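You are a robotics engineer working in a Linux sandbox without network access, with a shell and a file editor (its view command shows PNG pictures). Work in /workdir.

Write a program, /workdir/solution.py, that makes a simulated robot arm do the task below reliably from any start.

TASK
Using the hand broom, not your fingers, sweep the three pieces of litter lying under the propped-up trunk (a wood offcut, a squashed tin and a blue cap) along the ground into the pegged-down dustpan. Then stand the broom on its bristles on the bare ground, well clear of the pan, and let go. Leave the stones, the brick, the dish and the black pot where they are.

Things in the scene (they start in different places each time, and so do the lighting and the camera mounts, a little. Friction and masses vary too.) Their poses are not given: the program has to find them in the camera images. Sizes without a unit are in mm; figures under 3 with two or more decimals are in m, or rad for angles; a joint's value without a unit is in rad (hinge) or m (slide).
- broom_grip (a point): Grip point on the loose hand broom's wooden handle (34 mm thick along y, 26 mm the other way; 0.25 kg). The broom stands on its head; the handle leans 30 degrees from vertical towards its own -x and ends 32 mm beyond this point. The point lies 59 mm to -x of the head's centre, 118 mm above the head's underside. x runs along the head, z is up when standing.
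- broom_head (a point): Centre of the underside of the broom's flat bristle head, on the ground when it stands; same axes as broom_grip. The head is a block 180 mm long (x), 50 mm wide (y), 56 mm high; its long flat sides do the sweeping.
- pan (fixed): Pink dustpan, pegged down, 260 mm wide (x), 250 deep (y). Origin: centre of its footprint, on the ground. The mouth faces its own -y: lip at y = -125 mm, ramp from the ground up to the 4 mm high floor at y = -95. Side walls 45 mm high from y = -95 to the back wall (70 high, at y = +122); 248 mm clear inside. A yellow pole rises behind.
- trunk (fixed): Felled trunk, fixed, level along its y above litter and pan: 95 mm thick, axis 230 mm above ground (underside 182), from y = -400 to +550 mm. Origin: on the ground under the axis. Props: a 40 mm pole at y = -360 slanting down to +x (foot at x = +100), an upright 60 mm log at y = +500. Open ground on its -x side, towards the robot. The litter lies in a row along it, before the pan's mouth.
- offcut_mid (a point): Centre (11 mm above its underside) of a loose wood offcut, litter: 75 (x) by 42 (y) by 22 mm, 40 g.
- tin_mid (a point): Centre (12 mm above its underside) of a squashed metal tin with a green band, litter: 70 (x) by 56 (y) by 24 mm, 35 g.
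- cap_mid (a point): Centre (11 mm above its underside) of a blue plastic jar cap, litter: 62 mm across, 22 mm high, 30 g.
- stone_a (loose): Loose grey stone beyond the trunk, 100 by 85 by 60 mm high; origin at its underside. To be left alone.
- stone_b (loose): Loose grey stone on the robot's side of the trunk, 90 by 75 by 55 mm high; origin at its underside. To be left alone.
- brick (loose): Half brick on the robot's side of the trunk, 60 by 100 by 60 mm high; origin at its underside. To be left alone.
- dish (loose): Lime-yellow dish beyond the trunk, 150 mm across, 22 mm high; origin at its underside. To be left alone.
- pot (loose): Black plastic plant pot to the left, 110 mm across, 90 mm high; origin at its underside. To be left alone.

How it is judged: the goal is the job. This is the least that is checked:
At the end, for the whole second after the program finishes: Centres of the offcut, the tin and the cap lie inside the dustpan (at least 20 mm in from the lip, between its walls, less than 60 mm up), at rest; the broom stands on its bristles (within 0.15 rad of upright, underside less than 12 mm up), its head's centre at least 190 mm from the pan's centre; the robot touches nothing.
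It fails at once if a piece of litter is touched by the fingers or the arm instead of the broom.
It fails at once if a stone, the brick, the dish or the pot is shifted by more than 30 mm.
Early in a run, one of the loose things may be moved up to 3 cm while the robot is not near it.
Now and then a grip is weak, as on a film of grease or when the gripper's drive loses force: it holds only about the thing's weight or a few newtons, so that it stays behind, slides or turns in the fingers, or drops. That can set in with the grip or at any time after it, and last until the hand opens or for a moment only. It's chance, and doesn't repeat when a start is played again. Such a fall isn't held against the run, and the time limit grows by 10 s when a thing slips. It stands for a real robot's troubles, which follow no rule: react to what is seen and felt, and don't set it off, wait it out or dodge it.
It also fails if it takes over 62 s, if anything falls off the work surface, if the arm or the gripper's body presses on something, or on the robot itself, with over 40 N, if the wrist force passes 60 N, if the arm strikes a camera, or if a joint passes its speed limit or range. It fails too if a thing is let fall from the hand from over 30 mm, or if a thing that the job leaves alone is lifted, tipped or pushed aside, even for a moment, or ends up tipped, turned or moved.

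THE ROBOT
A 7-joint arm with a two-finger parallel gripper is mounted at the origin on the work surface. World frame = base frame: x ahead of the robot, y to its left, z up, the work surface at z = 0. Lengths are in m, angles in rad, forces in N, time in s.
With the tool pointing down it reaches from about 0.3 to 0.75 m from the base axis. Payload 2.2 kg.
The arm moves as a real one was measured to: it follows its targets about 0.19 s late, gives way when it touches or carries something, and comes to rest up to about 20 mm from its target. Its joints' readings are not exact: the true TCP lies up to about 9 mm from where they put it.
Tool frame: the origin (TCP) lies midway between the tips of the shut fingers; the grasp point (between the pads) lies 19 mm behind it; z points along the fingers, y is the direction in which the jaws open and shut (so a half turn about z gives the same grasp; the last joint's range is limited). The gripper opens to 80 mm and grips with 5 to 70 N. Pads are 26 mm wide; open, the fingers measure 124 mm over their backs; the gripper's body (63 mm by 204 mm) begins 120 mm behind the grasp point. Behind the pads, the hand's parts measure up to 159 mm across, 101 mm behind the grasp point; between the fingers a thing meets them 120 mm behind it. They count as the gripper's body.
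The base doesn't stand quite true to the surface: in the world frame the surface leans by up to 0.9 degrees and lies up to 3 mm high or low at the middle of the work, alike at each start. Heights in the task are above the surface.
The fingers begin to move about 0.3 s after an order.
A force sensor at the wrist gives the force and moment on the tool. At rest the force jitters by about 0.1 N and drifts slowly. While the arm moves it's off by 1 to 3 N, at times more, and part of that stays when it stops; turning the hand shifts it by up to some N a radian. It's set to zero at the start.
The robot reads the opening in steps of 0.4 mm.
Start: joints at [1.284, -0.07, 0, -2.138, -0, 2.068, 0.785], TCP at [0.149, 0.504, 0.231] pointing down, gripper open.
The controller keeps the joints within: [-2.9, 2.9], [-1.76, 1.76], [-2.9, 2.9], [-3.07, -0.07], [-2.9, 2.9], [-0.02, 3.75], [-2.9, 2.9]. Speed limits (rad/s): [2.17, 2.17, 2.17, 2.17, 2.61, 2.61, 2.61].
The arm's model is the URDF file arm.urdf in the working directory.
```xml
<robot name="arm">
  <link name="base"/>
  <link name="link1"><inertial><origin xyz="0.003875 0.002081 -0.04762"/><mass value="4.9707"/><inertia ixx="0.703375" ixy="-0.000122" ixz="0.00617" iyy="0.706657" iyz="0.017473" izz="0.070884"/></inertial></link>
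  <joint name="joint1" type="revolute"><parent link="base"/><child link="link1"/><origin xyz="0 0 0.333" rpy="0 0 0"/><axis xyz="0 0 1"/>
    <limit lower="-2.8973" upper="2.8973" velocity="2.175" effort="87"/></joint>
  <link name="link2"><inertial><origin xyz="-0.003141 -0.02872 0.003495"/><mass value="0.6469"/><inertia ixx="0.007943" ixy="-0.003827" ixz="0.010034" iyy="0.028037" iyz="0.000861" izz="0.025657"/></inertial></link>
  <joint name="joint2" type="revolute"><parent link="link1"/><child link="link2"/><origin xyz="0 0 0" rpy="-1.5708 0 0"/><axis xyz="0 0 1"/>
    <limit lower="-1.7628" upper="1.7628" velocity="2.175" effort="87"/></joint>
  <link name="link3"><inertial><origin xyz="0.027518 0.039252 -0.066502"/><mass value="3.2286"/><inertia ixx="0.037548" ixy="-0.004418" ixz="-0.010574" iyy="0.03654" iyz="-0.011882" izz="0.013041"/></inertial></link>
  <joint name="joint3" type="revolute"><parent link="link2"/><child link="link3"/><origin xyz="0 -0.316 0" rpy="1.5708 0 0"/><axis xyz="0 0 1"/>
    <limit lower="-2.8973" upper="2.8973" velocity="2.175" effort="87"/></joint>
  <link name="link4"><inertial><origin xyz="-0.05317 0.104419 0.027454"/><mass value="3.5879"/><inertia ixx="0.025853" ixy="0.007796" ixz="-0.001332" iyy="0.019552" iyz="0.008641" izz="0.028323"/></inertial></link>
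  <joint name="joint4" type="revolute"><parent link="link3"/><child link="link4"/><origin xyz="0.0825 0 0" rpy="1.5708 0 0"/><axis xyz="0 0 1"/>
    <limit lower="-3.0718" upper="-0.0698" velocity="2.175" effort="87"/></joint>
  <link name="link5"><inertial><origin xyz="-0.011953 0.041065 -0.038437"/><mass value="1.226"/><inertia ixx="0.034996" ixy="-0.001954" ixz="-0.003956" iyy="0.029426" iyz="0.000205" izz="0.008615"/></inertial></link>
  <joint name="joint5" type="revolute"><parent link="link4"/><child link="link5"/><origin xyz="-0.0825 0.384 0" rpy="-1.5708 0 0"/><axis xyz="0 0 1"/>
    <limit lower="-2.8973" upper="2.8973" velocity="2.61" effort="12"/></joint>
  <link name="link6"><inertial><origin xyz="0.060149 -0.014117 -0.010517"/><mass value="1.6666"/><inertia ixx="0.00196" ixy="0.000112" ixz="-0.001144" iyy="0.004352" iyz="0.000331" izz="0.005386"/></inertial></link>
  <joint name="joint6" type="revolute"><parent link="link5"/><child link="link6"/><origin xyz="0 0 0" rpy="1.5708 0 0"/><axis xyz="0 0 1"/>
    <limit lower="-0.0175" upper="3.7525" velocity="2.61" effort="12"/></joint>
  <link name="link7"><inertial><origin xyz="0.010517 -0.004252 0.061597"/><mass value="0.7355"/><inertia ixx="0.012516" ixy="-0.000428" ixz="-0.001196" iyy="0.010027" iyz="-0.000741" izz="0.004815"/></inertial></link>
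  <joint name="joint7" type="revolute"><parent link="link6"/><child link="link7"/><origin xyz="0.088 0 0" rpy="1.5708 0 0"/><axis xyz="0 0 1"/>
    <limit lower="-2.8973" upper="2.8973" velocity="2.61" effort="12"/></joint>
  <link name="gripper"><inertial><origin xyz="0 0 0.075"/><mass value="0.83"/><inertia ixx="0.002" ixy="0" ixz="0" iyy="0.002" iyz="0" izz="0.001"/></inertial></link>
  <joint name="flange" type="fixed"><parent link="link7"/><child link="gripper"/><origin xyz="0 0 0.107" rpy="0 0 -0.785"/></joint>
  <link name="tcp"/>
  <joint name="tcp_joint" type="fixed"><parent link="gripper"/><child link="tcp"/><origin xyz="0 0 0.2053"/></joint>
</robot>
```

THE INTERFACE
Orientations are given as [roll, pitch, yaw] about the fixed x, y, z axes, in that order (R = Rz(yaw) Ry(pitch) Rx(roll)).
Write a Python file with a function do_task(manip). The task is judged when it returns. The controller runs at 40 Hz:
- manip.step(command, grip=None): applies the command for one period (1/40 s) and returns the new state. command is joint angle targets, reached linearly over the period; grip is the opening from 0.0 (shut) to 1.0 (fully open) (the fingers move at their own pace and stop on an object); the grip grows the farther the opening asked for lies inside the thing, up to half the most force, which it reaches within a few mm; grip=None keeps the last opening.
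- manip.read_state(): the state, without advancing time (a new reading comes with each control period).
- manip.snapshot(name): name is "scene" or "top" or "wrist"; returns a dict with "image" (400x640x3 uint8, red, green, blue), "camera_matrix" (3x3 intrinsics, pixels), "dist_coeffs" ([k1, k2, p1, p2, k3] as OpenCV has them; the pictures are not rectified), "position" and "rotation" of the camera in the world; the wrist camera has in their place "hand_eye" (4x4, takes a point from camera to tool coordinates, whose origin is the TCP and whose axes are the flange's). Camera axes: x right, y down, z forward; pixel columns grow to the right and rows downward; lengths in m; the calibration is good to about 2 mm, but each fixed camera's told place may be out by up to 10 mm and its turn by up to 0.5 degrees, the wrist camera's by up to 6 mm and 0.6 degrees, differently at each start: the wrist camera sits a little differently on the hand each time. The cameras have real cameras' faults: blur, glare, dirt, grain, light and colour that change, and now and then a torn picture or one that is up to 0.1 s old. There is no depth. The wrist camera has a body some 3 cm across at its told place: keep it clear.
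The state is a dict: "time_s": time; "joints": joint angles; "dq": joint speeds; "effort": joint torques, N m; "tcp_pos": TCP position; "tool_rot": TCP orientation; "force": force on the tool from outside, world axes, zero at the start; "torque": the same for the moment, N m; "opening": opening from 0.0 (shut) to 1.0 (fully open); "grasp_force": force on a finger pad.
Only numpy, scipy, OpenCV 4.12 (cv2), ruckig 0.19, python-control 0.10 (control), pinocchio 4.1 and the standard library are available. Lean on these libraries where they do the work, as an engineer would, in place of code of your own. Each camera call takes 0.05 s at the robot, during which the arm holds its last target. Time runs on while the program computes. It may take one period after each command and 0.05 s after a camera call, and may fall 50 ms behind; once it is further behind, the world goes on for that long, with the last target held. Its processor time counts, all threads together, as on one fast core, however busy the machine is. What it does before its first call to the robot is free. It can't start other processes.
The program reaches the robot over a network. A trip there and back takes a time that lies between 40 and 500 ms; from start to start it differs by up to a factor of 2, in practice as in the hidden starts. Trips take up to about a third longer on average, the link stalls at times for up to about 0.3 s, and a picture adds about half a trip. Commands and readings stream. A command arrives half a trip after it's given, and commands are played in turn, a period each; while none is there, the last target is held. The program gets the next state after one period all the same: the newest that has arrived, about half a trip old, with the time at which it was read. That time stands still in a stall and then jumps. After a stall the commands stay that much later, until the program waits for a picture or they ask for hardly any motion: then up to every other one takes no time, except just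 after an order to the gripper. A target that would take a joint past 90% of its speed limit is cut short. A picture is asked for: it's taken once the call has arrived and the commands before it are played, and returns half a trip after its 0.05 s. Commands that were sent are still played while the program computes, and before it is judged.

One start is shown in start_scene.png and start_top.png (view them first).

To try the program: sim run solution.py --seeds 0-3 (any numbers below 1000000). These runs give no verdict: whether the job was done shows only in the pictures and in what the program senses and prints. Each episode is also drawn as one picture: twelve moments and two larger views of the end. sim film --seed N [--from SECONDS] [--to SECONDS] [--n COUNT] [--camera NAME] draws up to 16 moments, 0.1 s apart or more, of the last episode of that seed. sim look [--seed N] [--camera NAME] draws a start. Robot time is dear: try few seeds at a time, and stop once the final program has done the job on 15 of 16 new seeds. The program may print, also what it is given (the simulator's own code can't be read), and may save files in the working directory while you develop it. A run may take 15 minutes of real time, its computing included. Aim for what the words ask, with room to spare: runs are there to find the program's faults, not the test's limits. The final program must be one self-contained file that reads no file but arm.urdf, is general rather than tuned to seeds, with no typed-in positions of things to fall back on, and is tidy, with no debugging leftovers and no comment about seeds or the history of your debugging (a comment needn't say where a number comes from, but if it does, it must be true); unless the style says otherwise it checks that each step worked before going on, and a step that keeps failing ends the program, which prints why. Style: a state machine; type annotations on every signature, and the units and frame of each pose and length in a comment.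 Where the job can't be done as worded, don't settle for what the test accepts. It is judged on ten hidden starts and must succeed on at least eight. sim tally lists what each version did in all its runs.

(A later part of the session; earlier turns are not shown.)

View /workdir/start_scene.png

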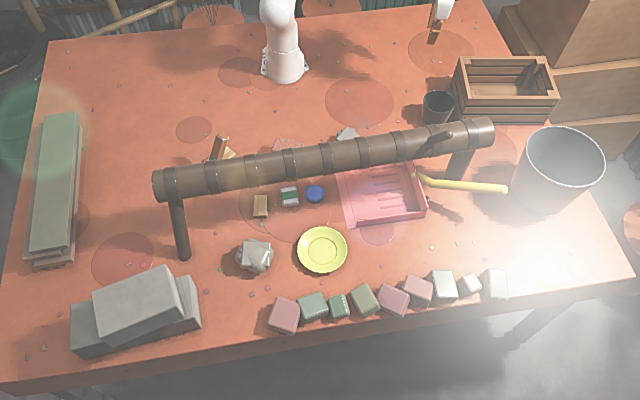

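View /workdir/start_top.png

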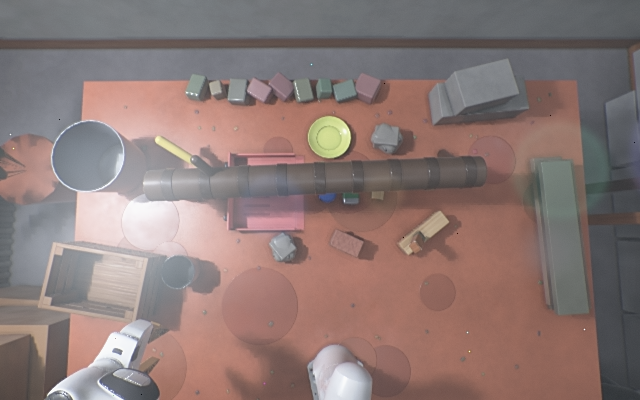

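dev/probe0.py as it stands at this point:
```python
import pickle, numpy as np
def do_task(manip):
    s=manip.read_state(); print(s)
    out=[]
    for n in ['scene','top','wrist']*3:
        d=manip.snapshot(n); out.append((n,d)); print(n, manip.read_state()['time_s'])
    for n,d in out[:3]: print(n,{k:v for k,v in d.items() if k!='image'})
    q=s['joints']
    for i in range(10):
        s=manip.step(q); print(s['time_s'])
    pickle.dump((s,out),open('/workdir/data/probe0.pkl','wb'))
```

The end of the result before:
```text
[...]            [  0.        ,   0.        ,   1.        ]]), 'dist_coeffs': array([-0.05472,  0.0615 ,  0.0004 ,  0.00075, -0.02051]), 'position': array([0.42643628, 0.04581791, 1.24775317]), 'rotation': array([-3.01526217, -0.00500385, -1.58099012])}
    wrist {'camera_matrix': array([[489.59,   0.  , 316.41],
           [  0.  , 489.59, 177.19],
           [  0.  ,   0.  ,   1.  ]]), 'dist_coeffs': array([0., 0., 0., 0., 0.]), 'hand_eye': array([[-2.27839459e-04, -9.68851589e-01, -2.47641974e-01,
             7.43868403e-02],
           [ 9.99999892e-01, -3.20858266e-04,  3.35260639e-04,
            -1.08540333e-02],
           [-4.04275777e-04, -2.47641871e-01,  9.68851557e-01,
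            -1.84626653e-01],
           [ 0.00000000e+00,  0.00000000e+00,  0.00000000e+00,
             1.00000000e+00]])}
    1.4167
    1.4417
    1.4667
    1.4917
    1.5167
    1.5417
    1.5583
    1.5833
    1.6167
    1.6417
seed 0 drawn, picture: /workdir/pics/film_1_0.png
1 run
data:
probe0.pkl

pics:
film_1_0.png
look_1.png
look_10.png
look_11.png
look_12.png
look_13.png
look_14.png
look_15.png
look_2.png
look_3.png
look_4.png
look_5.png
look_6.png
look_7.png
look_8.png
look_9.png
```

```bash
cd /workdir; cat > dev/util.py <<'E'
import numpy as np, cv2, pickle
from scipy.spatial.transform import Rotation as Rot
def cam(d,s=None):
    if 'hand_eye' in d:
        T=np.eye(4); T[:3,:3]=Rot.from_euler('xyz',s['tool_rot']).as_matrix(); T[:3,3]=s['tcp_pos']; T=T@d['hand_eye']; return T[:3,:3],T[:3,3]
    return Rot.from_euler('xyz',d['rotation']).as_matrix(), d['position']
def proj(d,P,s=None):
    R,p=cam(d,s); Pc=(np.asarray(P,float).reshape(-1,3)-p)@R
    return cv2.projectPoints(Pc,np.zeros(3),np.zeros(3),d['camera_matrix'],d['dist_coeffs'])[0].reshape(-1,2)
def ortho(d,z,s=None,x=(0.15,0.9),y=(-0.6,0.65),res=0.001):
    xs=np.arange(x[1],x[0],-res); ys=np.arange(y[1],y[0],-res)
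    X,Y=np.meshgrid(xs,ys,indexing='ij')
    uv=proj(d,np.stack([X,Y,np.full_like(X,z)],-1),s).reshape(*X.shape,2).astype(np.float32)
    im=cv2.remap(d['image'],uv[...,0],uv[...,1],cv2.INTER_CUBIC)[...,::-1].copy()
    for xx in np.arange(np.ceil(x[0]*10)/10,x[1],.1):
        r=int((x[1]-xx)/res); cv2.line(im,(0,r),(im.shape[1],r),(255,255,255),1); cv2.putText(im,f'{xx:.1f}',(0,r),0,.5,(0,0,0))
    for yy in np.arange(np.ceil(y[0]*10)/10,y[1],.1):
        c=int((y[1]-yy)/res); cv2.line(im,(c,0),(c,im.shape[0]),(255,255,255),1); cv2.putText(im,f'{yy:.1f}',(c,12),0,.5,(0,0,0))
    return im
E
python3 -c "
import sys; sys.path.insert(0,'dev')
from util import *
s,o=pickle.load(open('data/probe0.pkl','rb'))
cv2.imwrite('m.png',np.vstack([ortho(o[0][1],0.02),ortho(o[1][1],0.02)]))"
```

View /workdir/m.png

View /workdir/pics/film_1_0.png

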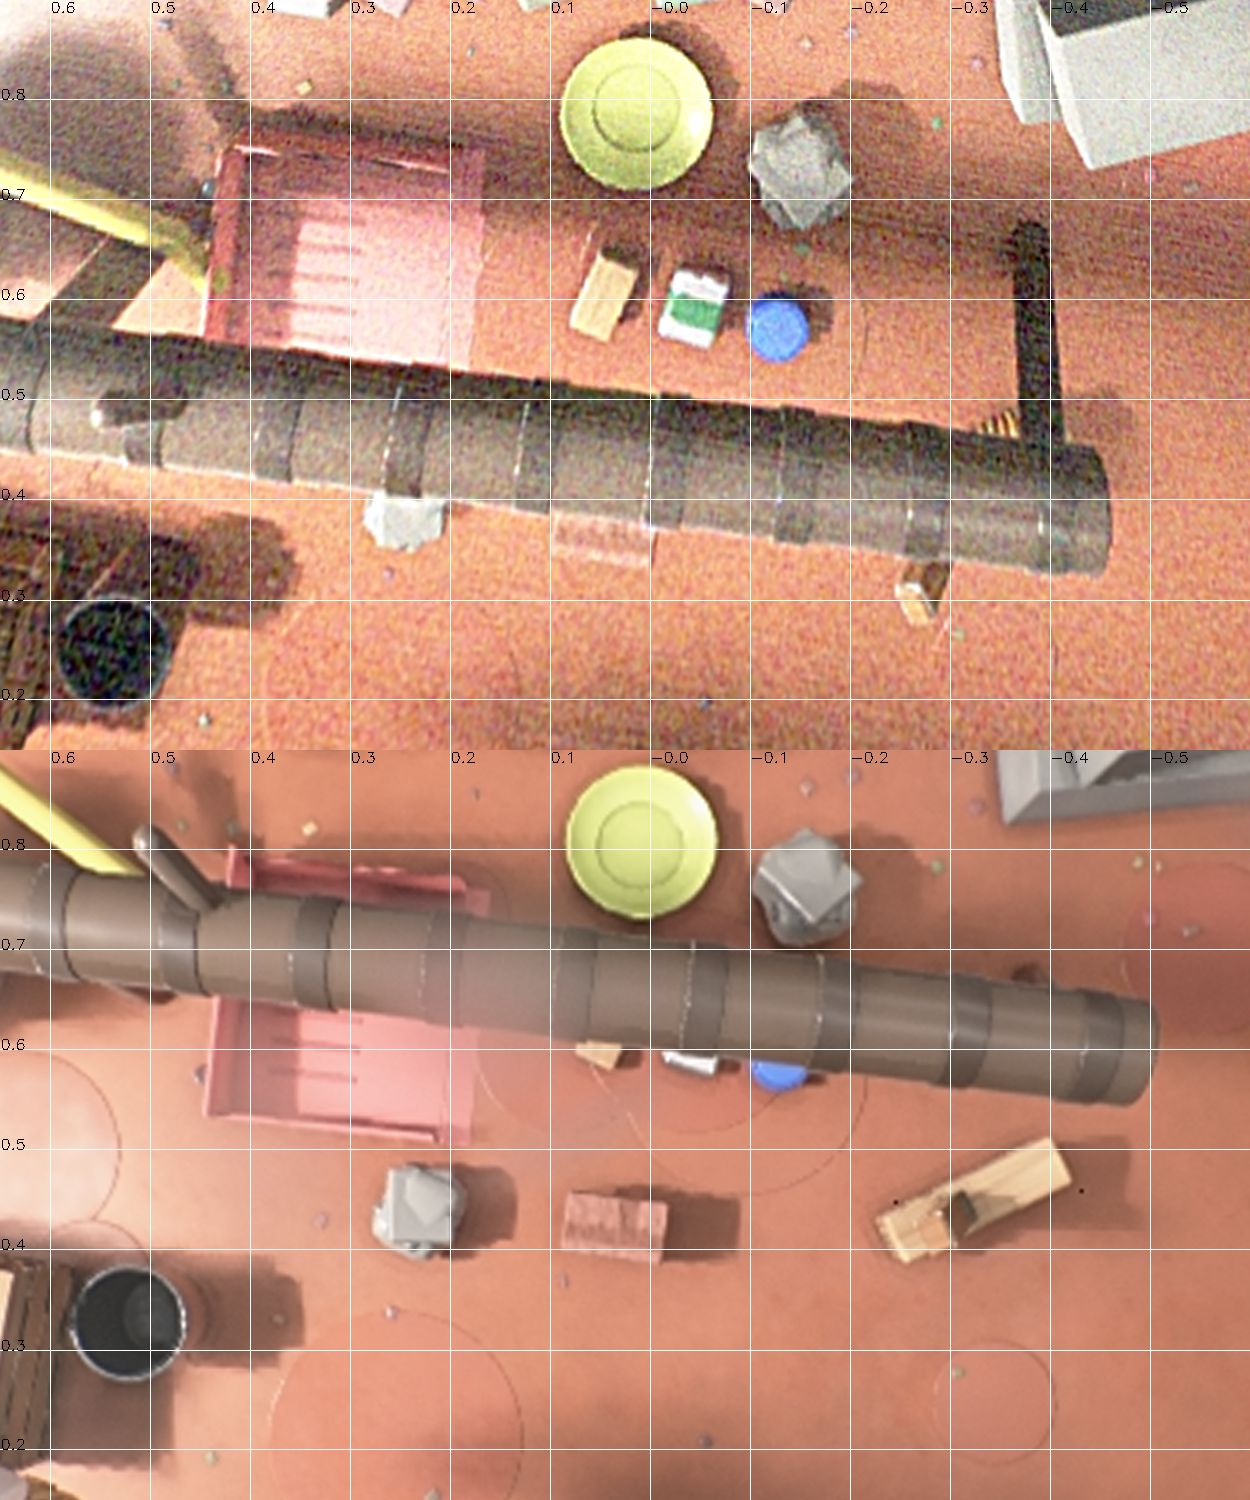

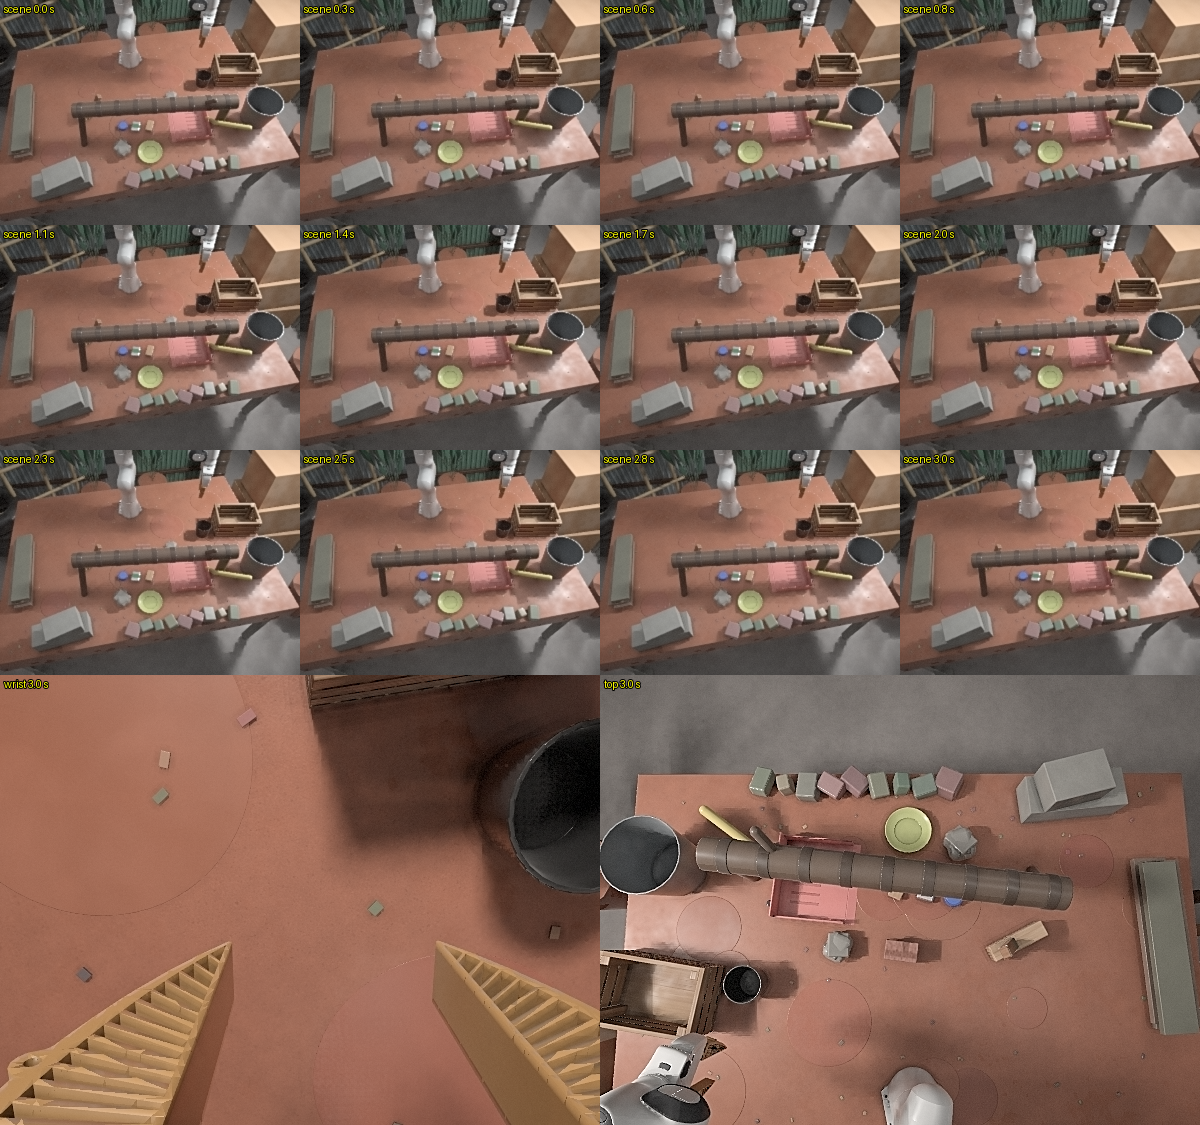

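```bash
cd /workdir; mkdir -p looks; time (for s in $(seq 0 39); do for c in top scene; do f=$(sim look --seed $s --camera $c | sed 's/picture: //'); mv $f looks/${c}_$s.png; done; done); sim tally; python3 -c "
import cv2,numpy as np
ims=[cv2.imread(f'looks/top_{i}.png')[90:310,150:530] for i in range(8,40)]
cv2.imwrite('m.png',np.vstack([np.hstack(ims[i:i+4]) for i in range(0,32,4)]))
ims=[cv2.imread(f'looks/scene_{i}.png')[90:300,150:530] for i in range(8,40)]
cv2.imwrite('m2.png',np.vstack([np.hstack(ims[i:i+4]) for i in range(0,32,4)]))"
```

View /workdir/m.png

View /workdir/m2.png

```text
version 1, dev/probe0.py: 1 runs, on seeds 0; peak wrist force 0 N, highest fall 0 mm, largest shift of a thing to be left alone 0 mm
The program as it stands hasn't run.

real	1m47.151s
user	0m2.840s
sys	0m0.612s
```

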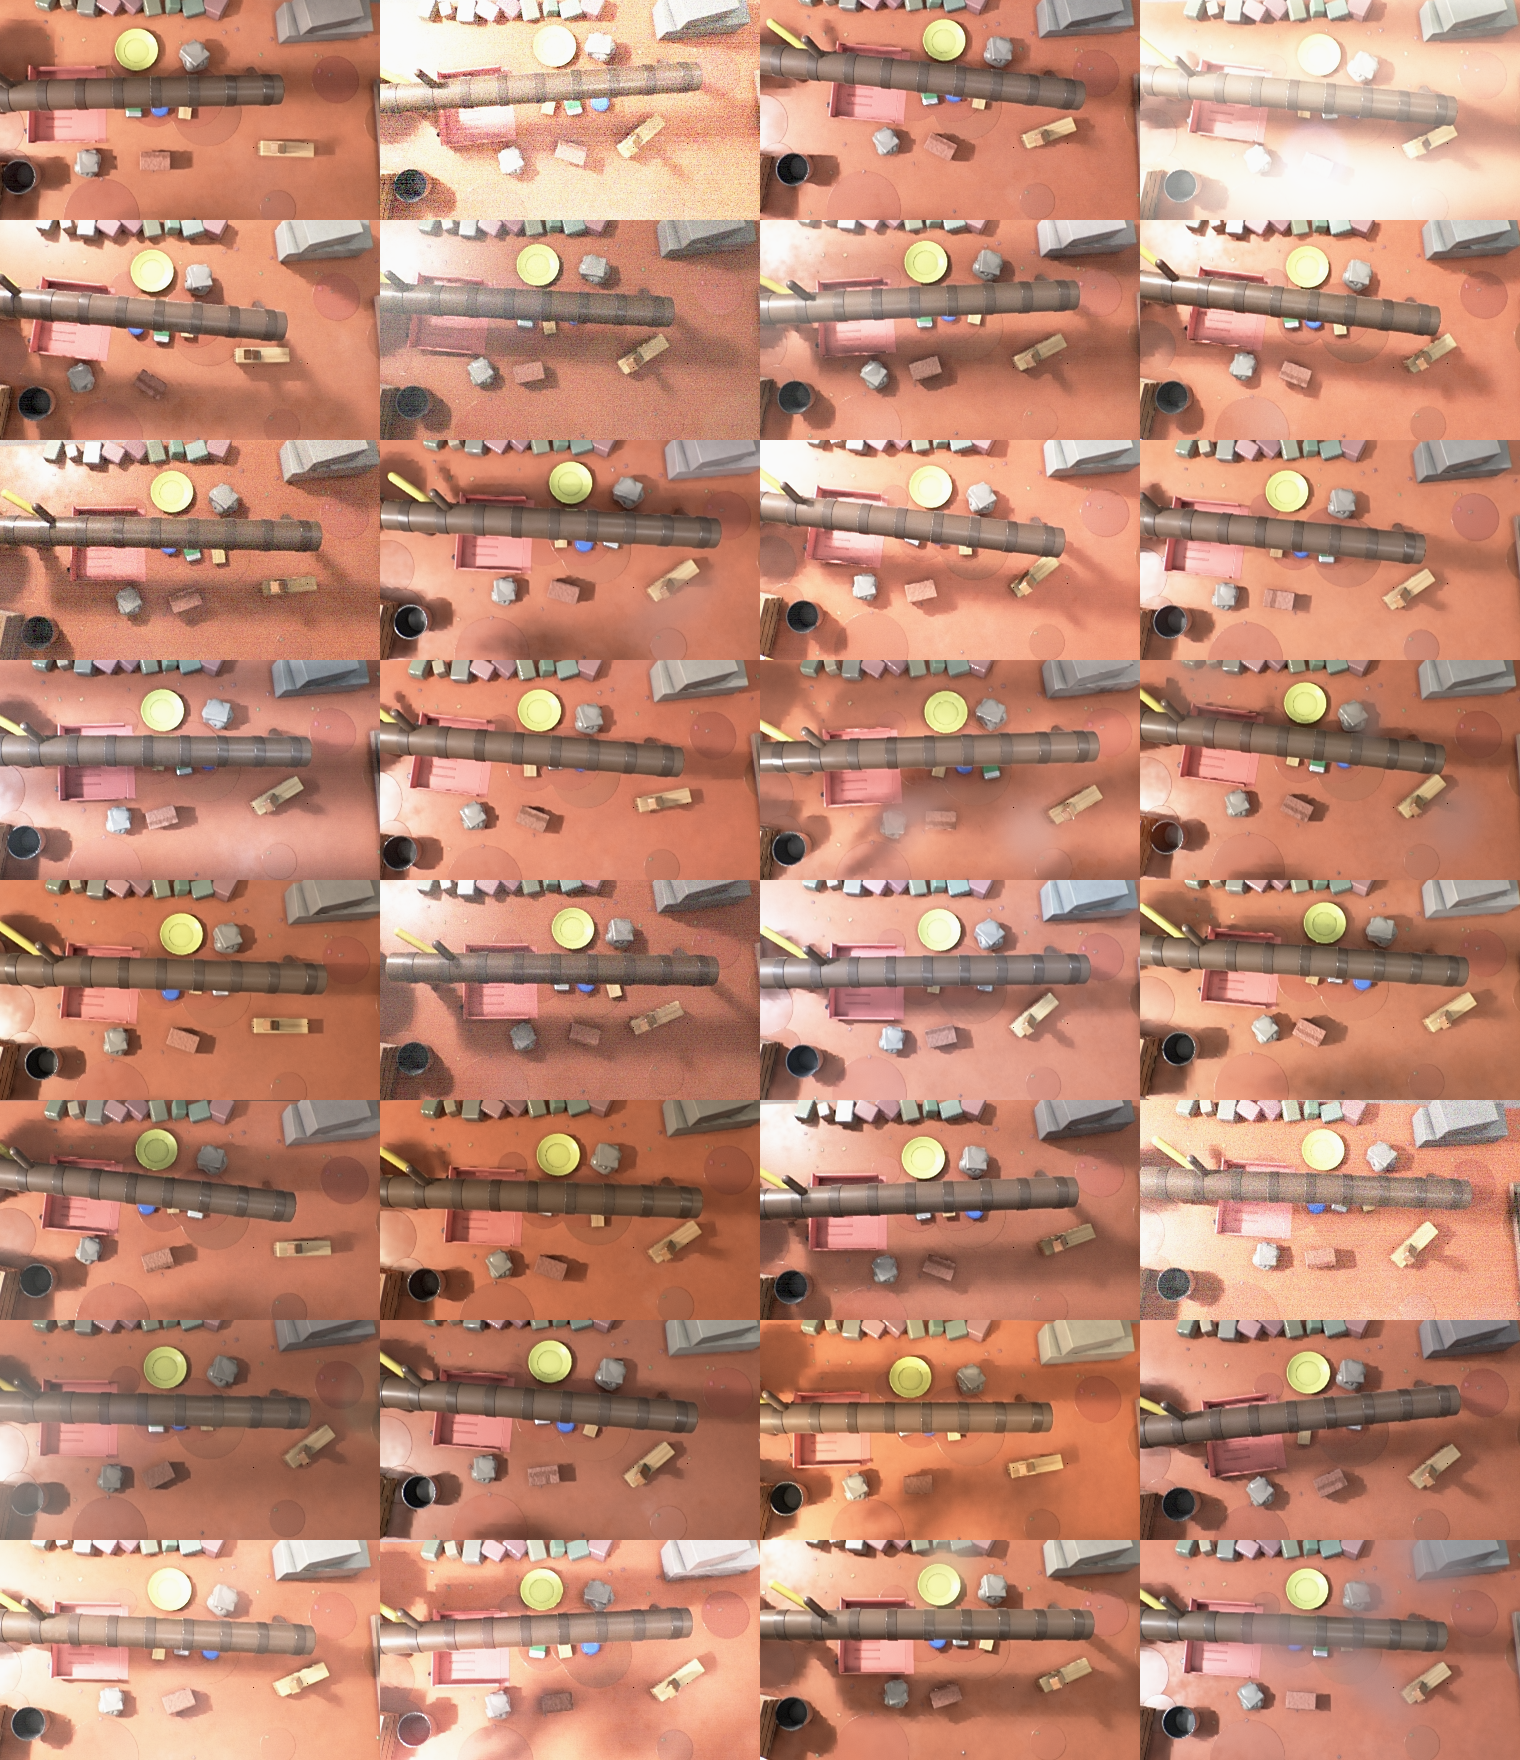

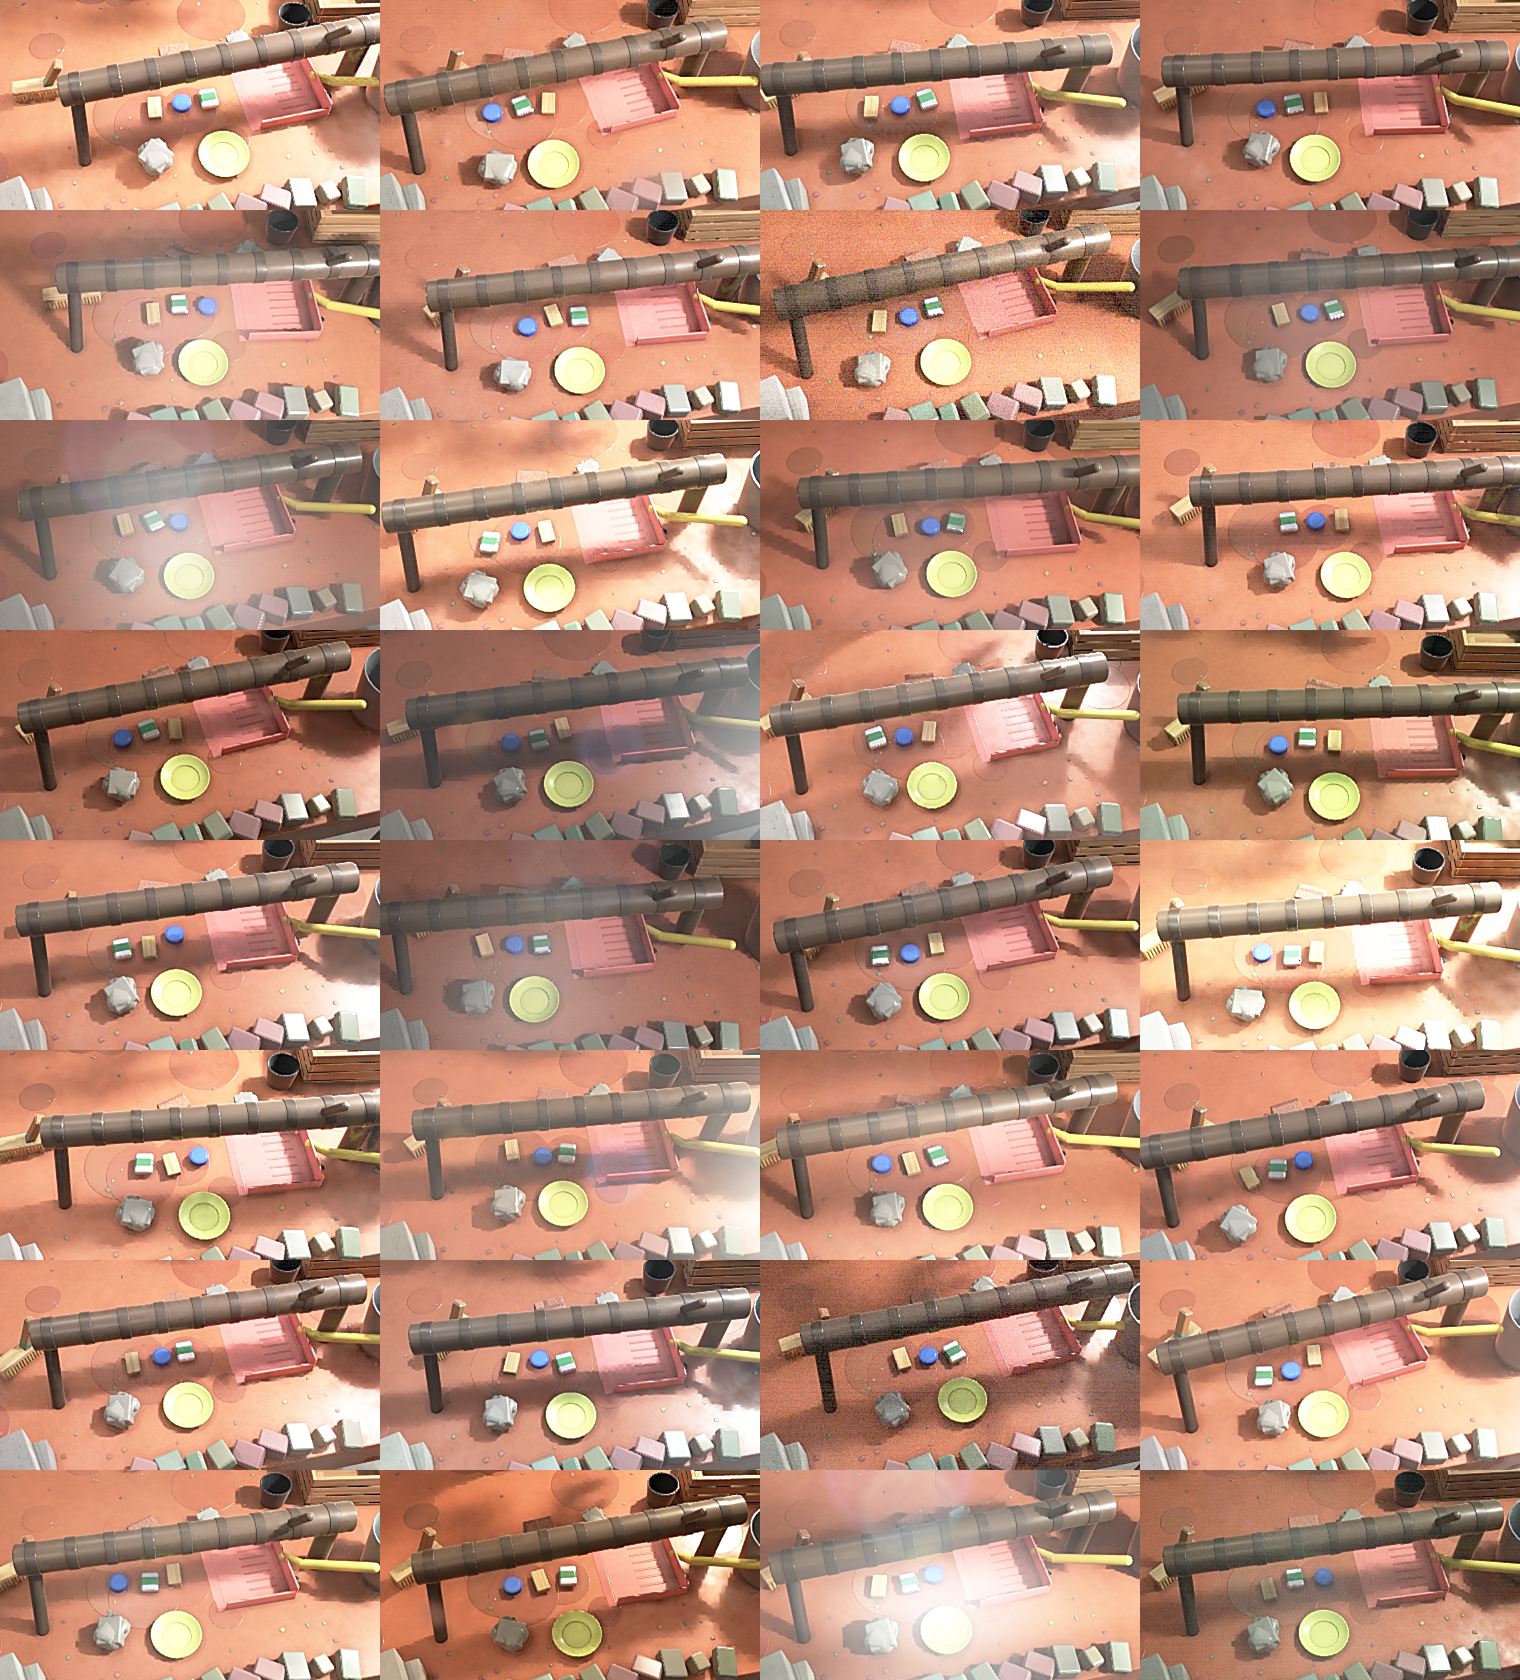

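```bash
cd /workdir; cat > dev/kin.py <<'E'
import numpy as np, pinocchio as pin
from scipy.spatial.transform import Rotation as Rot
M=pin.buildModelFromUrdf('/workdir/arm.urdf'); D=M.createData(); F=M.getFrameId('tcp')
def fk(q):
    pin.framesForwardKinematics(M,D,q); return D.oMf[F].homogeneous.copy()
def ik(T,q,n=30,w=0.3):
    q=q.copy()
    for i in range(n):
        C=fk(q); e=np.r_[T[:3,3]-C[:3,3],pin.log3(T[:3,:3]@C[:3,:3].T)]
        J=pin.computeFrameJacobian(M,D,q,F,pin.LOCAL_WORLD_ALIGNED); Ji=J.T@np.linalg.inv(J@J.T+1e-5*np.eye(6))
        z=np.zeros(7); z[2]=-q[2]; z[4]=-0.3*q[4]
        d=Ji@e+w*(np.eye(7)-Ji@J)@z
        q+=d*min(1,0.3/max(1e-9,abs(d).max()))
    return q
def tool(x,y,z,yaw,th,back=0):
    Rz=Rot.from_euler('z',yaw).as_matrix(); R=Rz@np.array([[np.cos(th),0,np.sin(th)],[0,-1,0],[np.sin(th),0,-np.cos(th)]])
    T=np.eye(4); T[:3,:3]=R; T[:3,3]=np.array([x,y,z])+Rz@[-0.059,0,0.118]+R[:,2]*(0.019-back); return T
if __name__=='__main__':
    np.set_printoptions(precision=2,suppress=True)
    for th in (30,40,45,55):
        print(th)
        for p in [(0.45,-0.31,0,-1.1),(0.42,-0.36,0,-1.57),(0.45,-0.27,0,-1.57),(0.45,-0.3,0,-0.8),(0.45,-0.25,0,0),(0.55,-0.25,0,0.1),(0.55,0,0,0.1),(0.62,0,0,0),(0.55,0.22,0,0.1),(0.66,0.2,0,-0.14)]:
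            for back in (0,0.1):
                q=ik(tool(*p,np.radians(th),back),np.array([0,-.3,0,-2.3,0,2.3,.785]),200); print(p,back,q, end=' | ')
            print()
E
python3 dev/kin.py
```

```text
30
(0.45, -0.31, 0, -1.1) 0 [-0.59 -0.09  0.04 -2.66 -1.18  2.86  2.44] | (0.45, -0.31, 0, -1.1) 0.1 [-0.53 -0.46  0.15 -2.8  -0.62  2.67  2.01] | 
(0.42, -0.36, 0, -1.57) 0 [-0.48  0.02 -0.01 -2.5  -0.94  2.56  2.67] | (0.42, -0.36, 0, -1.57) 0.1 [-0.39 -0.22  0.05 -2.52 -0.71  2.35  2.51] | 
(0.45, -0.27, 0, -1.57) 0 [-0.25  0.01 -0.   -2.49 -0.86  2.45  2.79] | (0.45, -0.27, 0, -1.57) 0.1 [-0.15 -0.19  0.04 -2.46 -0.66  2.22  2.67] | 
(0.45, -0.3, 0, -0.8) 0 [-1.51 -0.22  0.94 -2.86 -0.4   3.25  1.45] | (0.45, -0.3, 0, -0.8) 0.1 [-0.62 -0.59  0.13 -2.96 -0.29  2.87  1.35] | 
(0.45, -0.25, 0, 0) 0 [-0.5  -0.17 -0.08 -2.76  1.18  2.86 -0.9 ] | (0.45, -0.25, 0, 0) 0.1 [-0.61 -0.58 -0.16 -2.89  0.57  2.64 -0.43] | 
(0.55, -0.25, 0, 0.1) 0 [-0.52  0.06  0.02 -2.49  1.09  2.82 -0.81] | (0.55, -0.25, 0, 0.1) 0.1 [-0.53 -0.26 -0.09 -2.61  0.72  2.65 -0.53] | 
(0.55, 0, 0, 0.1) 0 [ 0.68 -0.13 -0.73 -2.86  0.02  3.28  0.6 ] | (0.55, 0, 0, 0.1) 0.1 [ 0.03 -0.57 -0.07 -2.97  0.15  2.92  0.51] | 
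(0.62, 0, 0, 0) 0 [ 0.    0.07 -0.   -2.65 -0.    3.24  0.79] | (0.62, 0, 0, 0) 0.1 [-0.   -0.31  0.   -2.77 -0.    2.98  0.79] | 
(0.55, 0.22, 0, 0.1) 0 [ 0.32  0.01 -0.01 -2.57 -1.21  3.03  2.19] | (0.55, 0.22, 0, 0.1) 0.1 [ 0.32 -0.38  0.14 -2.78 -0.49  2.87  1.59] | 
(0.66, 0.2, 0, -0.14) 0 [ 0.45  0.24 -0.12 -2.26 -0.9   2.88  2.1 ] | (0.66, 0.2, 0, -0.14) 0.1 [ 0.4  -0.05  0.02 -2.4  -0.7   2.72  1.93] | 
40
(0.45, -0.31, 0, -1.1) 0 [-1.86 -0.58  1.43 -2.81 -0.65  3.3   2.26] | (0.45, -0.31, 0, -1.1) 0.1 [-0.53 -0.5   0.19 -2.88 -1.06  2.71  2.47] | 
(0.42, -0.36, 0, -1.57) 0 [-0.4   0.04 -0.01 -2.51 -1.21  2.46  2.96] | (0.42, -0.36, 0, -1.57) 0.1 [-0.28 -0.19  0.05 -2.55 -0.95  2.28  2.81] | 
(0.45, -0.27, 0, -1.57) 0 [-0.15  0.05 -0.01 -2.48 -1.06  2.33  3.03] | (0.45, -0.27, 0, -1.57) 0.1 [-0.01 -0.13  0.03 -2.47 -0.85  2.13  2.92] | 
(0.45, -0.3, 0, -0.8) 0 [-1.98 -0.43  1.45 -2.95 -0.39  3.6   1.6 ] | (0.45, -0.3, 0, -0.8) 0.1 [-0.84 -0.67  0.37 -3.13 -0.38  3.17  1.51] | 
(0.45, -0.25, 0, 0) 0 [ 0.59 -0.61 -1.31 -2.91  0.64  3.29 -0.71] | (0.45, -0.25, 0, 0) 0.1 [-0.6  -0.62 -0.24 -2.97  0.94  2.7  -0.84] | 
(0.55, -0.25, 0, 0.1) 0 [ 1.1  -0.54 -1.66 -2.63  0.6   3.22 -0.65] | (0.55, -0.25, 0, 0.1) 0.1 [-0.57 -0.28 -0.1  -2.68  1.17  2.66 -0.99] | 
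(0.55, 0, 0, 0.1) 0 [-0.17  0.02  0.   -2.94 -0.35  3.66  0.89] | (0.55, 0, 0, 0.1) 0.1 [ 0.16 -0.6  -0.23 -3.15  0.16  3.25  0.45] | 
(0.62, 0, 0, 0) 0 [-0.    0.14 -0.   -2.74  0.    3.57  0.78] | (0.62, 0, 0, 0) 0.1 [-0.   -0.31  0.   -2.94  0.    3.34  0.78] | 
(0.55, 0.22, 0, 0.1) 0 [-1.23 -0.57  1.6  -2.72 -0.77  3.55  2.08] | (0.55, 0.22, 0, 0.1) 0.1 [-0.15 -0.5   0.62 -2.94 -0.59  3.18  1.79] | 
(0.66, 0.2, 0, -0.14) 0 [ 0.4   0.24 -0.07 -2.25 -1.55  2.86  2.72] | (0.66, 0.2, 0, -0.14) 0.1 [ 0.4  -0.07  0.03 -2.47 -1.25  2.77  2.46] | 
45
(0.45, -0.31, 0, -1.1) 0 [-1.88 -0.77  1.49 -2.83 -0.7   3.41  2.43] | (0.45, -0.31, 0, -1.1) 0.1 [-0.43 -0.48  0.14 -2.9  -1.31  2.65  2.73] | 
(0.42, -0.36, 0, -1.57) 0 [-0.35  0.06 -0.02 -2.51 -1.31  2.39  3.08] | (0.42, -0.36, 0, -1.57) 0.1 [-0.21 -0.16  0.04 -2.56 -1.05  2.22  2.94] | 
(0.45, -0.27, 0, -1.57) 0 [-0.1   0.08 -0.02 -2.47 -1.14  2.26  3.13] | (0.45, -0.27, 0, -1.57) 0.1 [ 0.06 -0.08  0.02 -2.46 -0.93  2.07  3.02] | 
(0.45, -0.3, 0, -0.8) 0 [-2.11 -0.83  1.55 -2.93 -0.66  3.88  2.07] | (0.45, -0.3, 0, -0.8) 0.1 [-0.98 -0.7   0.6  -3.21 -0.29  3.35  1.54] | 
(0.45, -0.25, 0, 0) 0 [ 0.63 -0.78 -1.42 -2.93  0.67  3.39 -0.86] | (0.45, -0.25, 0, 0) 0.1 [-0.69 -0.61 -0.2  -2.99  1.19  2.64 -1.11] | 
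(0.55, -0.25, 0, 0.1) 0 [ 1.07 -0.72 -1.64 -2.64  0.72  3.33 -0.88] | (0.55, -0.25, 0, 0.1) 0.1 [-0.64 -0.27 -0.07 -2.7   1.38  2.61 -1.21] | 
(0.55, 0, 0, 0.1) 0 [-0.17  0.1   0.01 -2.96 -0.28  3.85  0.81] | (0.55, 0, 0, 0.1) 0.1 [ 0.2  -0.54 -0.37 -3.22 -0.07  3.47  0.56] | 
(0.62, 0, 0, 0) 0 [-0.    0.2  -0.   -2.77  0.    3.75  0.78] | (0.62, 0, 0, 0) 0.1 [-0.   -0.25  0.   -3.01  0.    3.55  0.78] | 
(0.55, 0.22, 0, 0.1) 0 [-2.6  -2.8  -0.03 -2.41 -0.35  5.14  4.12] | (0.55, 0.22, 0, 0.1) 0.1 [-0.34 -0.59  0.92 -3.02 -0.35  3.36  1.72] | 
(0.66, 0.2, 0, -0.14) 0 [ 0.39  0.24 -0.03 -2.26 -1.79  2.79  2.96] | (0.66, 0.2, 0, -0.14) 0.1 [-0.96 -0.52  1.4  -2.62 -0.64  3.17  2.16] | 
55
(0.45, -0.31, 0, -1.1) 0 [-1.86 -1.25  1.57 -2.83 -0.85  3.63  2.91] | (0.45, -0.31, 0, -1.1) 0.1 [-0.2  -0.42  0.07 -2.93 -1.61  2.43  3.13] | 
(0.42, -0.36, 0, -1.57) 0 [-0.24  0.12 -0.03 -2.51 -1.45  2.23  3.28] | (0.42, -0.36, 0, -1.57) 0.1 [-0.06 -0.06  0.01 -2.56 -1.2   2.07  3.17] | 
(0.45, -0.27, 0, -1.57) 0 [ 0.01  0.16 -0.04 -2.45 -1.25  2.11  3.29] | (0.45, -0.27, 0, -1.57) 0.1 [ 0.19  0.04 -0.01 -2.43 -1.04  1.93  3.21] | 
(0.45, -0.3, 0, -0.8) 0 [-3.52 -3.08 -0.   -2.74 -0.36  5.01  4.07] | (0.45, -0.3, 0, -0.8) 0.1 [-1.42 -0.87  1.23 -3.29 -0.28  3.78  1.89] | 
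(0.45, -0.25, 0, 0) 0 [ 0.62 -1.19 -1.56 -2.93  0.78  3.57 -1.28] | (0.45, -0.25, 0, 0) 0.1 [-0.96 -0.53 -0.1  -3.02  1.51  2.39 -1.52] | 
(0.55, -0.25, 0, 0.1) 0 [ 2.38 -2.83  0.04 -2.33  0.72  4.98 -2.77] | (0.55, -0.25, 0, 0.1) 0.1 [ 0.47 -0.87 -1.32 -2.85  0.79  3.17 -1.1 ] | 
(0.55, 0, 0, 0.1) 0 [-0.17  0.32  0.01 -2.96 -0.23  4.24  0.74] | (0.55, 0, 0, 0.1) 0.1 [-0.33 -0.11 -0.01 -3.26 -0.44  4.11  0.78] | 
(0.62, 0, 0, 0) 0 [-0.    0.37  0.   -2.78 -0.    4.11  0.78] | (0.62, 0, 0, 0) 0.1 [-0.   -0.   -0.   -3.08 -0.    4.04  0.78] | 
(0.55, 0.22, 0, 0.1) 0 [-2.54 -2.96 -0.01 -2.55 -0.43  4.96  4.13] | (0.55, 0.22, 0, 0.1) 0.1 [-0.66 -0.95  1.35 -3.09 -0.46  3.71  2.15] | 
(0.66, 0.2, 0, -0.14) 0 [-2.61 -2.7  -0.04 -2.1  -0.56  4.85  4.32] | (0.66, 0.2, 0, -0.14) 0.1 [-1.01 -0.94  1.5  -2.68 -0.75  3.43  2.55] |
```

```bash
cd /workdir; cat > dev/kin2.py <<'E'
from kin import *
np.set_printoptions(precision=2,suppress=True,linewidth=200)
def ik6(T,q,q3,n=30):
    q=q.copy(); q[2]=q3; idx=[0,1,3,4,5,6]
    for i in range(n):
        C=fk(q); e=np.r_[T[:3,3]-C[:3,3],pin.log3(T[:3,:3]@C[:3,:3].T)]
        J=pin.computeFrameJacobian(M,D,q,F,pin.LOCAL_WORLD_ALIGNED)[:,idx]
        d=np.linalg.solve(J.T@J+1e-6*np.eye(6),J.T@e); q[idx]+=d*min(1,0.2/max(1e-9,abs(d).max()))
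    return q,np.linalg.svd(J)[1][-1],np.linalg.norm(e)
for th in (22,26,30):
  for x0,yaw in ((0.55,0.1),(0.62,-0.1)):
    print(th,x0,yaw)
    q=np.array([-.5,0,0,-2.5,1,2.8,-.8])
    for s in np.linspace(-.28,.22,51):
        q,sv,e=ik6(tool(x0-s*np.sin(yaw),s*np.cos(yaw),0.008,yaw,np.radians(th)),q,0)
        if round(s*100)%4==0: print(f'  {s:.2f}',q,f'{sv:.3f} {e:.4f}')
E
cd dev; python3 kin2.py
```

```text
22 0.55 0.1
  -0.28 [-0.54  0.14  0.   -2.33  0.58  2.72 -0.36] 0.165 0.0000
  -0.24 [-0.47  0.08  0.   -2.42  0.59  2.77 -0.31] 0.149 0.0000
  -0.20 [-0.39  0.03  0.   -2.5   0.59  2.82 -0.24] 0.134 0.0000
  -0.16 [-0.31 -0.02  0.   -2.57  0.57  2.86 -0.15] 0.119 0.0000
  -0.12 [-0.23 -0.06  0.   -2.63  0.53  2.9  -0.04] 0.107 0.0000
  -0.08 [-0.15 -0.09  0.   -2.68  0.47  2.94  0.1 ] 0.097 0.0000
  -0.04 [-0.07 -0.12  0.   -2.72  0.37  2.97  0.27] 0.092 0.0000
  0.00 [ 0.01 -0.14  0.   -2.75  0.23  2.99  0.47] 0.090 0.0000
  0.04 [ 0.08 -0.15  0.   -2.77  0.07  3.01  0.7 ] 0.091 0.0000
  0.08 [ 0.14 -0.15  0.   -2.77 -0.11  3.    0.93] 0.091 0.0000
  0.12 [ 0.21 -0.13  0.   -2.75 -0.27  2.99  1.16] 0.090 0.0000
  0.16 [ 0.29 -0.11  0.   -2.71 -0.4   2.96  1.35] 0.093 0.0000
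  0.20 [ 0.37 -0.09  0.   -2.67 -0.49  2.93  1.51] 0.100 0.0000
22 0.62 -0.1
  -0.28 [-0.48  0.14  0.   -2.36  0.47  2.83 -0.02] 0.141 0.0000
  -0.24 [-0.4   0.11  0.   -2.42  0.43  2.87  0.08] 0.129 0.0000
  -0.20 [-0.33  0.08  0.   -2.47  0.37  2.9   0.2 ] 0.120 0.0000
  -0.16 [-0.26  0.05  0.   -2.51  0.29  2.93  0.35] 0.114 0.0000
  -0.12 [-0.19  0.04  0.   -2.53  0.19  2.95  0.51] 0.111 0.0000
  -0.08 [-0.13  0.03  0.   -2.55  0.06  2.96  0.7 ] 0.110 0.0000
  -0.04 [-0.07  0.03  0.   -2.55 -0.07  2.96  0.89] 0.110 0.0000
  0.00 [-0.    0.04  0.   -2.53 -0.2   2.95  1.07] 0.111 0.0000
  0.04 [ 0.07  0.06  0.   -2.5  -0.3   2.93  1.24] 0.115 0.0000
  0.08 [ 0.14  0.08  0.   -2.46 -0.38  2.9   1.38] 0.121 0.0000
  0.12 [ 0.21  0.11  0.   -2.42 -0.44  2.87  1.5 ] 0.130 0.0000
  0.16 [ 0.28  0.14  0.   -2.36 -0.47  2.83  1.59] 0.142 0.0000
  0.20 [ 0.35  0.19  0.   -2.29 -0.49  2.79  1.67] 0.155 0.0000
26 0.55 0.1
  -0.28 [-0.53  0.13  0.   -2.36  0.78  2.76 -0.54] 0.143 0.0000
  -0.24 [-0.46  0.08  0.   -2.44  0.8   2.81 -0.5 ] 0.126 0.0000
  -0.20 [-0.38  0.02  0.   -2.52  0.82  2.86 -0.45] 0.109 0.0000
  -0.16 [-0.29 -0.02  0.   -2.58  0.83  2.91 -0.38] 0.093 0.0000
  -0.12 [-0.19 -0.06  0.   -2.64  0.82  2.97 -0.29] 0.078 0.0000
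  -0.08 [-0.1  -0.09  0.   -2.7   0.77  3.02 -0.16] 0.065 0.0000
  -0.04 [-0.01 -0.12  0.   -2.75  0.68  3.06  0.01] 0.054 0.0000
  0.00 [ 0.06 -0.14  0.   -2.79  0.49  3.11  0.27] 0.046 0.0000
  0.04 [ 0.1  -0.15  0.   -2.82  0.15  3.13  0.63] 0.046 0.0000
  0.08 [ 0.11 -0.14  0.   -2.82 -0.25  3.13  1.04] 0.045 0.0000
  0.12 [ 0.15 -0.13  0.   -2.78 -0.55  3.1   1.38] 0.048 0.0000
  0.16 [ 0.23 -0.11  0.   -2.74 -0.71  3.05  1.61] 0.056 0.0000
  0.20 [ 0.32 -0.08  0.   -2.69 -0.79  3.    1.77] 0.068 0.0000
26 0.62 -0.1
  -0.28 [-0.46  0.13  0.   -2.39  0.7   2.9  -0.22] 0.108 0.0000
  -0.24 [-0.38  0.1   0.   -2.45  0.67  2.95 -0.13] 0.094 0.0000
  -0.20 [-0.3   0.07  0.   -2.5   0.62  2.99 -0.01] 0.081 0.0000
  -0.16 [-0.22  0.05  0.   -2.54  0.53  3.03  0.15] 0.071 0.0000
  -0.12 [-0.16  0.04  0.   -2.58  0.37  3.07  0.36] 0.064 0.0000
  -0.08 [-0.12  0.03  0.   -2.6   0.13  3.09  0.64] 0.062 0.0000
  -0.04 [-0.08  0.03  0.   -2.6  -0.15  3.08  0.96] 0.062 0.0000
  0.00 [-0.03  0.04  0.   -2.58 -0.39  3.06  1.23] 0.064 0.0000
  0.04 [ 0.03  0.05  0.   -2.54 -0.54  3.03  1.44] 0.072 0.0000
  0.08 [ 0.11  0.08  0.   -2.5  -0.63  2.99  1.59] 0.082 0.0000
  0.12 [ 0.18  0.1   0.   -2.45 -0.68  2.94  1.71] 0.095 0.0000
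  0.16 [ 0.26  0.14  0.   -2.39 -0.7   2.9   1.8 ] 0.109 0.0000
  0.20 [ 0.34  0.18  0.   -2.32 -0.7   2.85  1.86] 0.124 0.0000
30 0.55 0.1
  -0.28 [-0.53  0.13  0.   -2.37  0.99  2.78 -0.73] 0.130 0.0000
  -0.24 [-0.45  0.07  0.   -2.45  1.04  2.83 -0.72] 0.113 0.0000
  -0.20 [-0.36  0.02  0.   -2.52  1.09  2.89 -0.7 ] 0.096 0.0000
  -0.16 [-0.27 -0.02  0.   -2.58  1.13  2.94 -0.66] 0.080 0.0000
  -0.12 [-0.16 -0.05  0.   -2.63  1.17  3.   -0.61] 0.065 0.0000
  -0.08 [-0.05 -0.08  0.   -2.67  1.2   3.06 -0.55] 0.051 0.0000
  -0.04 [ 0.06 -0.1   0.   -2.71  1.21  3.12 -0.46] 0.038 0.0000
  0.00 [ 0.18 -0.1   0.   -2.74  1.16  3.18 -0.31] 0.025 0.0000
  0.04 [ 0.25 -0.11  0.   -2.8   0.87  3.24  0.05] 0.011 0.0000
  0.08 [-0.04 -0.11  0.   -2.78 -1.01  3.23  1.66] 0.015 0.0000
  0.12 [ 0.05 -0.1   0.   -2.73 -1.18  3.17  1.93] 0.028 0.0000
  0.16 [ 0.17 -0.09  0.   -2.7  -1.21  3.11  2.06] 0.041 0.0000
  0.20 [ 0.28 -0.07  0.   -2.66 -1.2   3.05  2.14] 0.055 0.0000
30 0.62 -0.1
  -0.28 [-0.43  0.13  0.   -2.4   0.99  2.95 -0.49] 0.089 0.0000
  -0.24 [-0.34  0.1   0.   -2.45  1.01  3.   -0.43] 0.074 0.0000
  -0.20 [-0.25  0.08  0.   -2.49  1.01  3.05 -0.35] 0.060 0.0000
  -0.16 [-0.16  0.07  0.   -2.53  0.97  3.1  -0.24] 0.047 0.0000
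  -0.12 [-0.08  0.05  0.   -2.57  0.85  3.15 -0.05] 0.034 0.0000
  -0.08 [-0.04  0.04  0.   -2.63  0.49  3.2   0.34] 0.020 0.0000
  -0.04 [-0.16  0.04  0.   -2.62 -0.55  3.2   1.29] 0.021 0.0000
  0.00 [-0.11  0.05  0.   -2.57 -0.87  3.15  1.64] 0.035 0.0000
  0.04 [-0.03  0.07  0.   -2.53 -0.98  3.1   1.82] 0.048 0.0000
  0.08 [ 0.06  0.08  0.   -2.49 -1.01  3.05  1.93] 0.062 0.0000
  0.12 [ 0.15  0.11  0.   -2.45 -1.01  2.99  2.01] 0.076 0.0000
  0.16 [ 0.24  0.14  0.   -2.39 -0.99  2.94  2.06] 0.090 0.0000
  0.20 [ 0.32  0.18  0.   -2.33 -0.96  2.89  2.1 ] 0.106 0.0000
```

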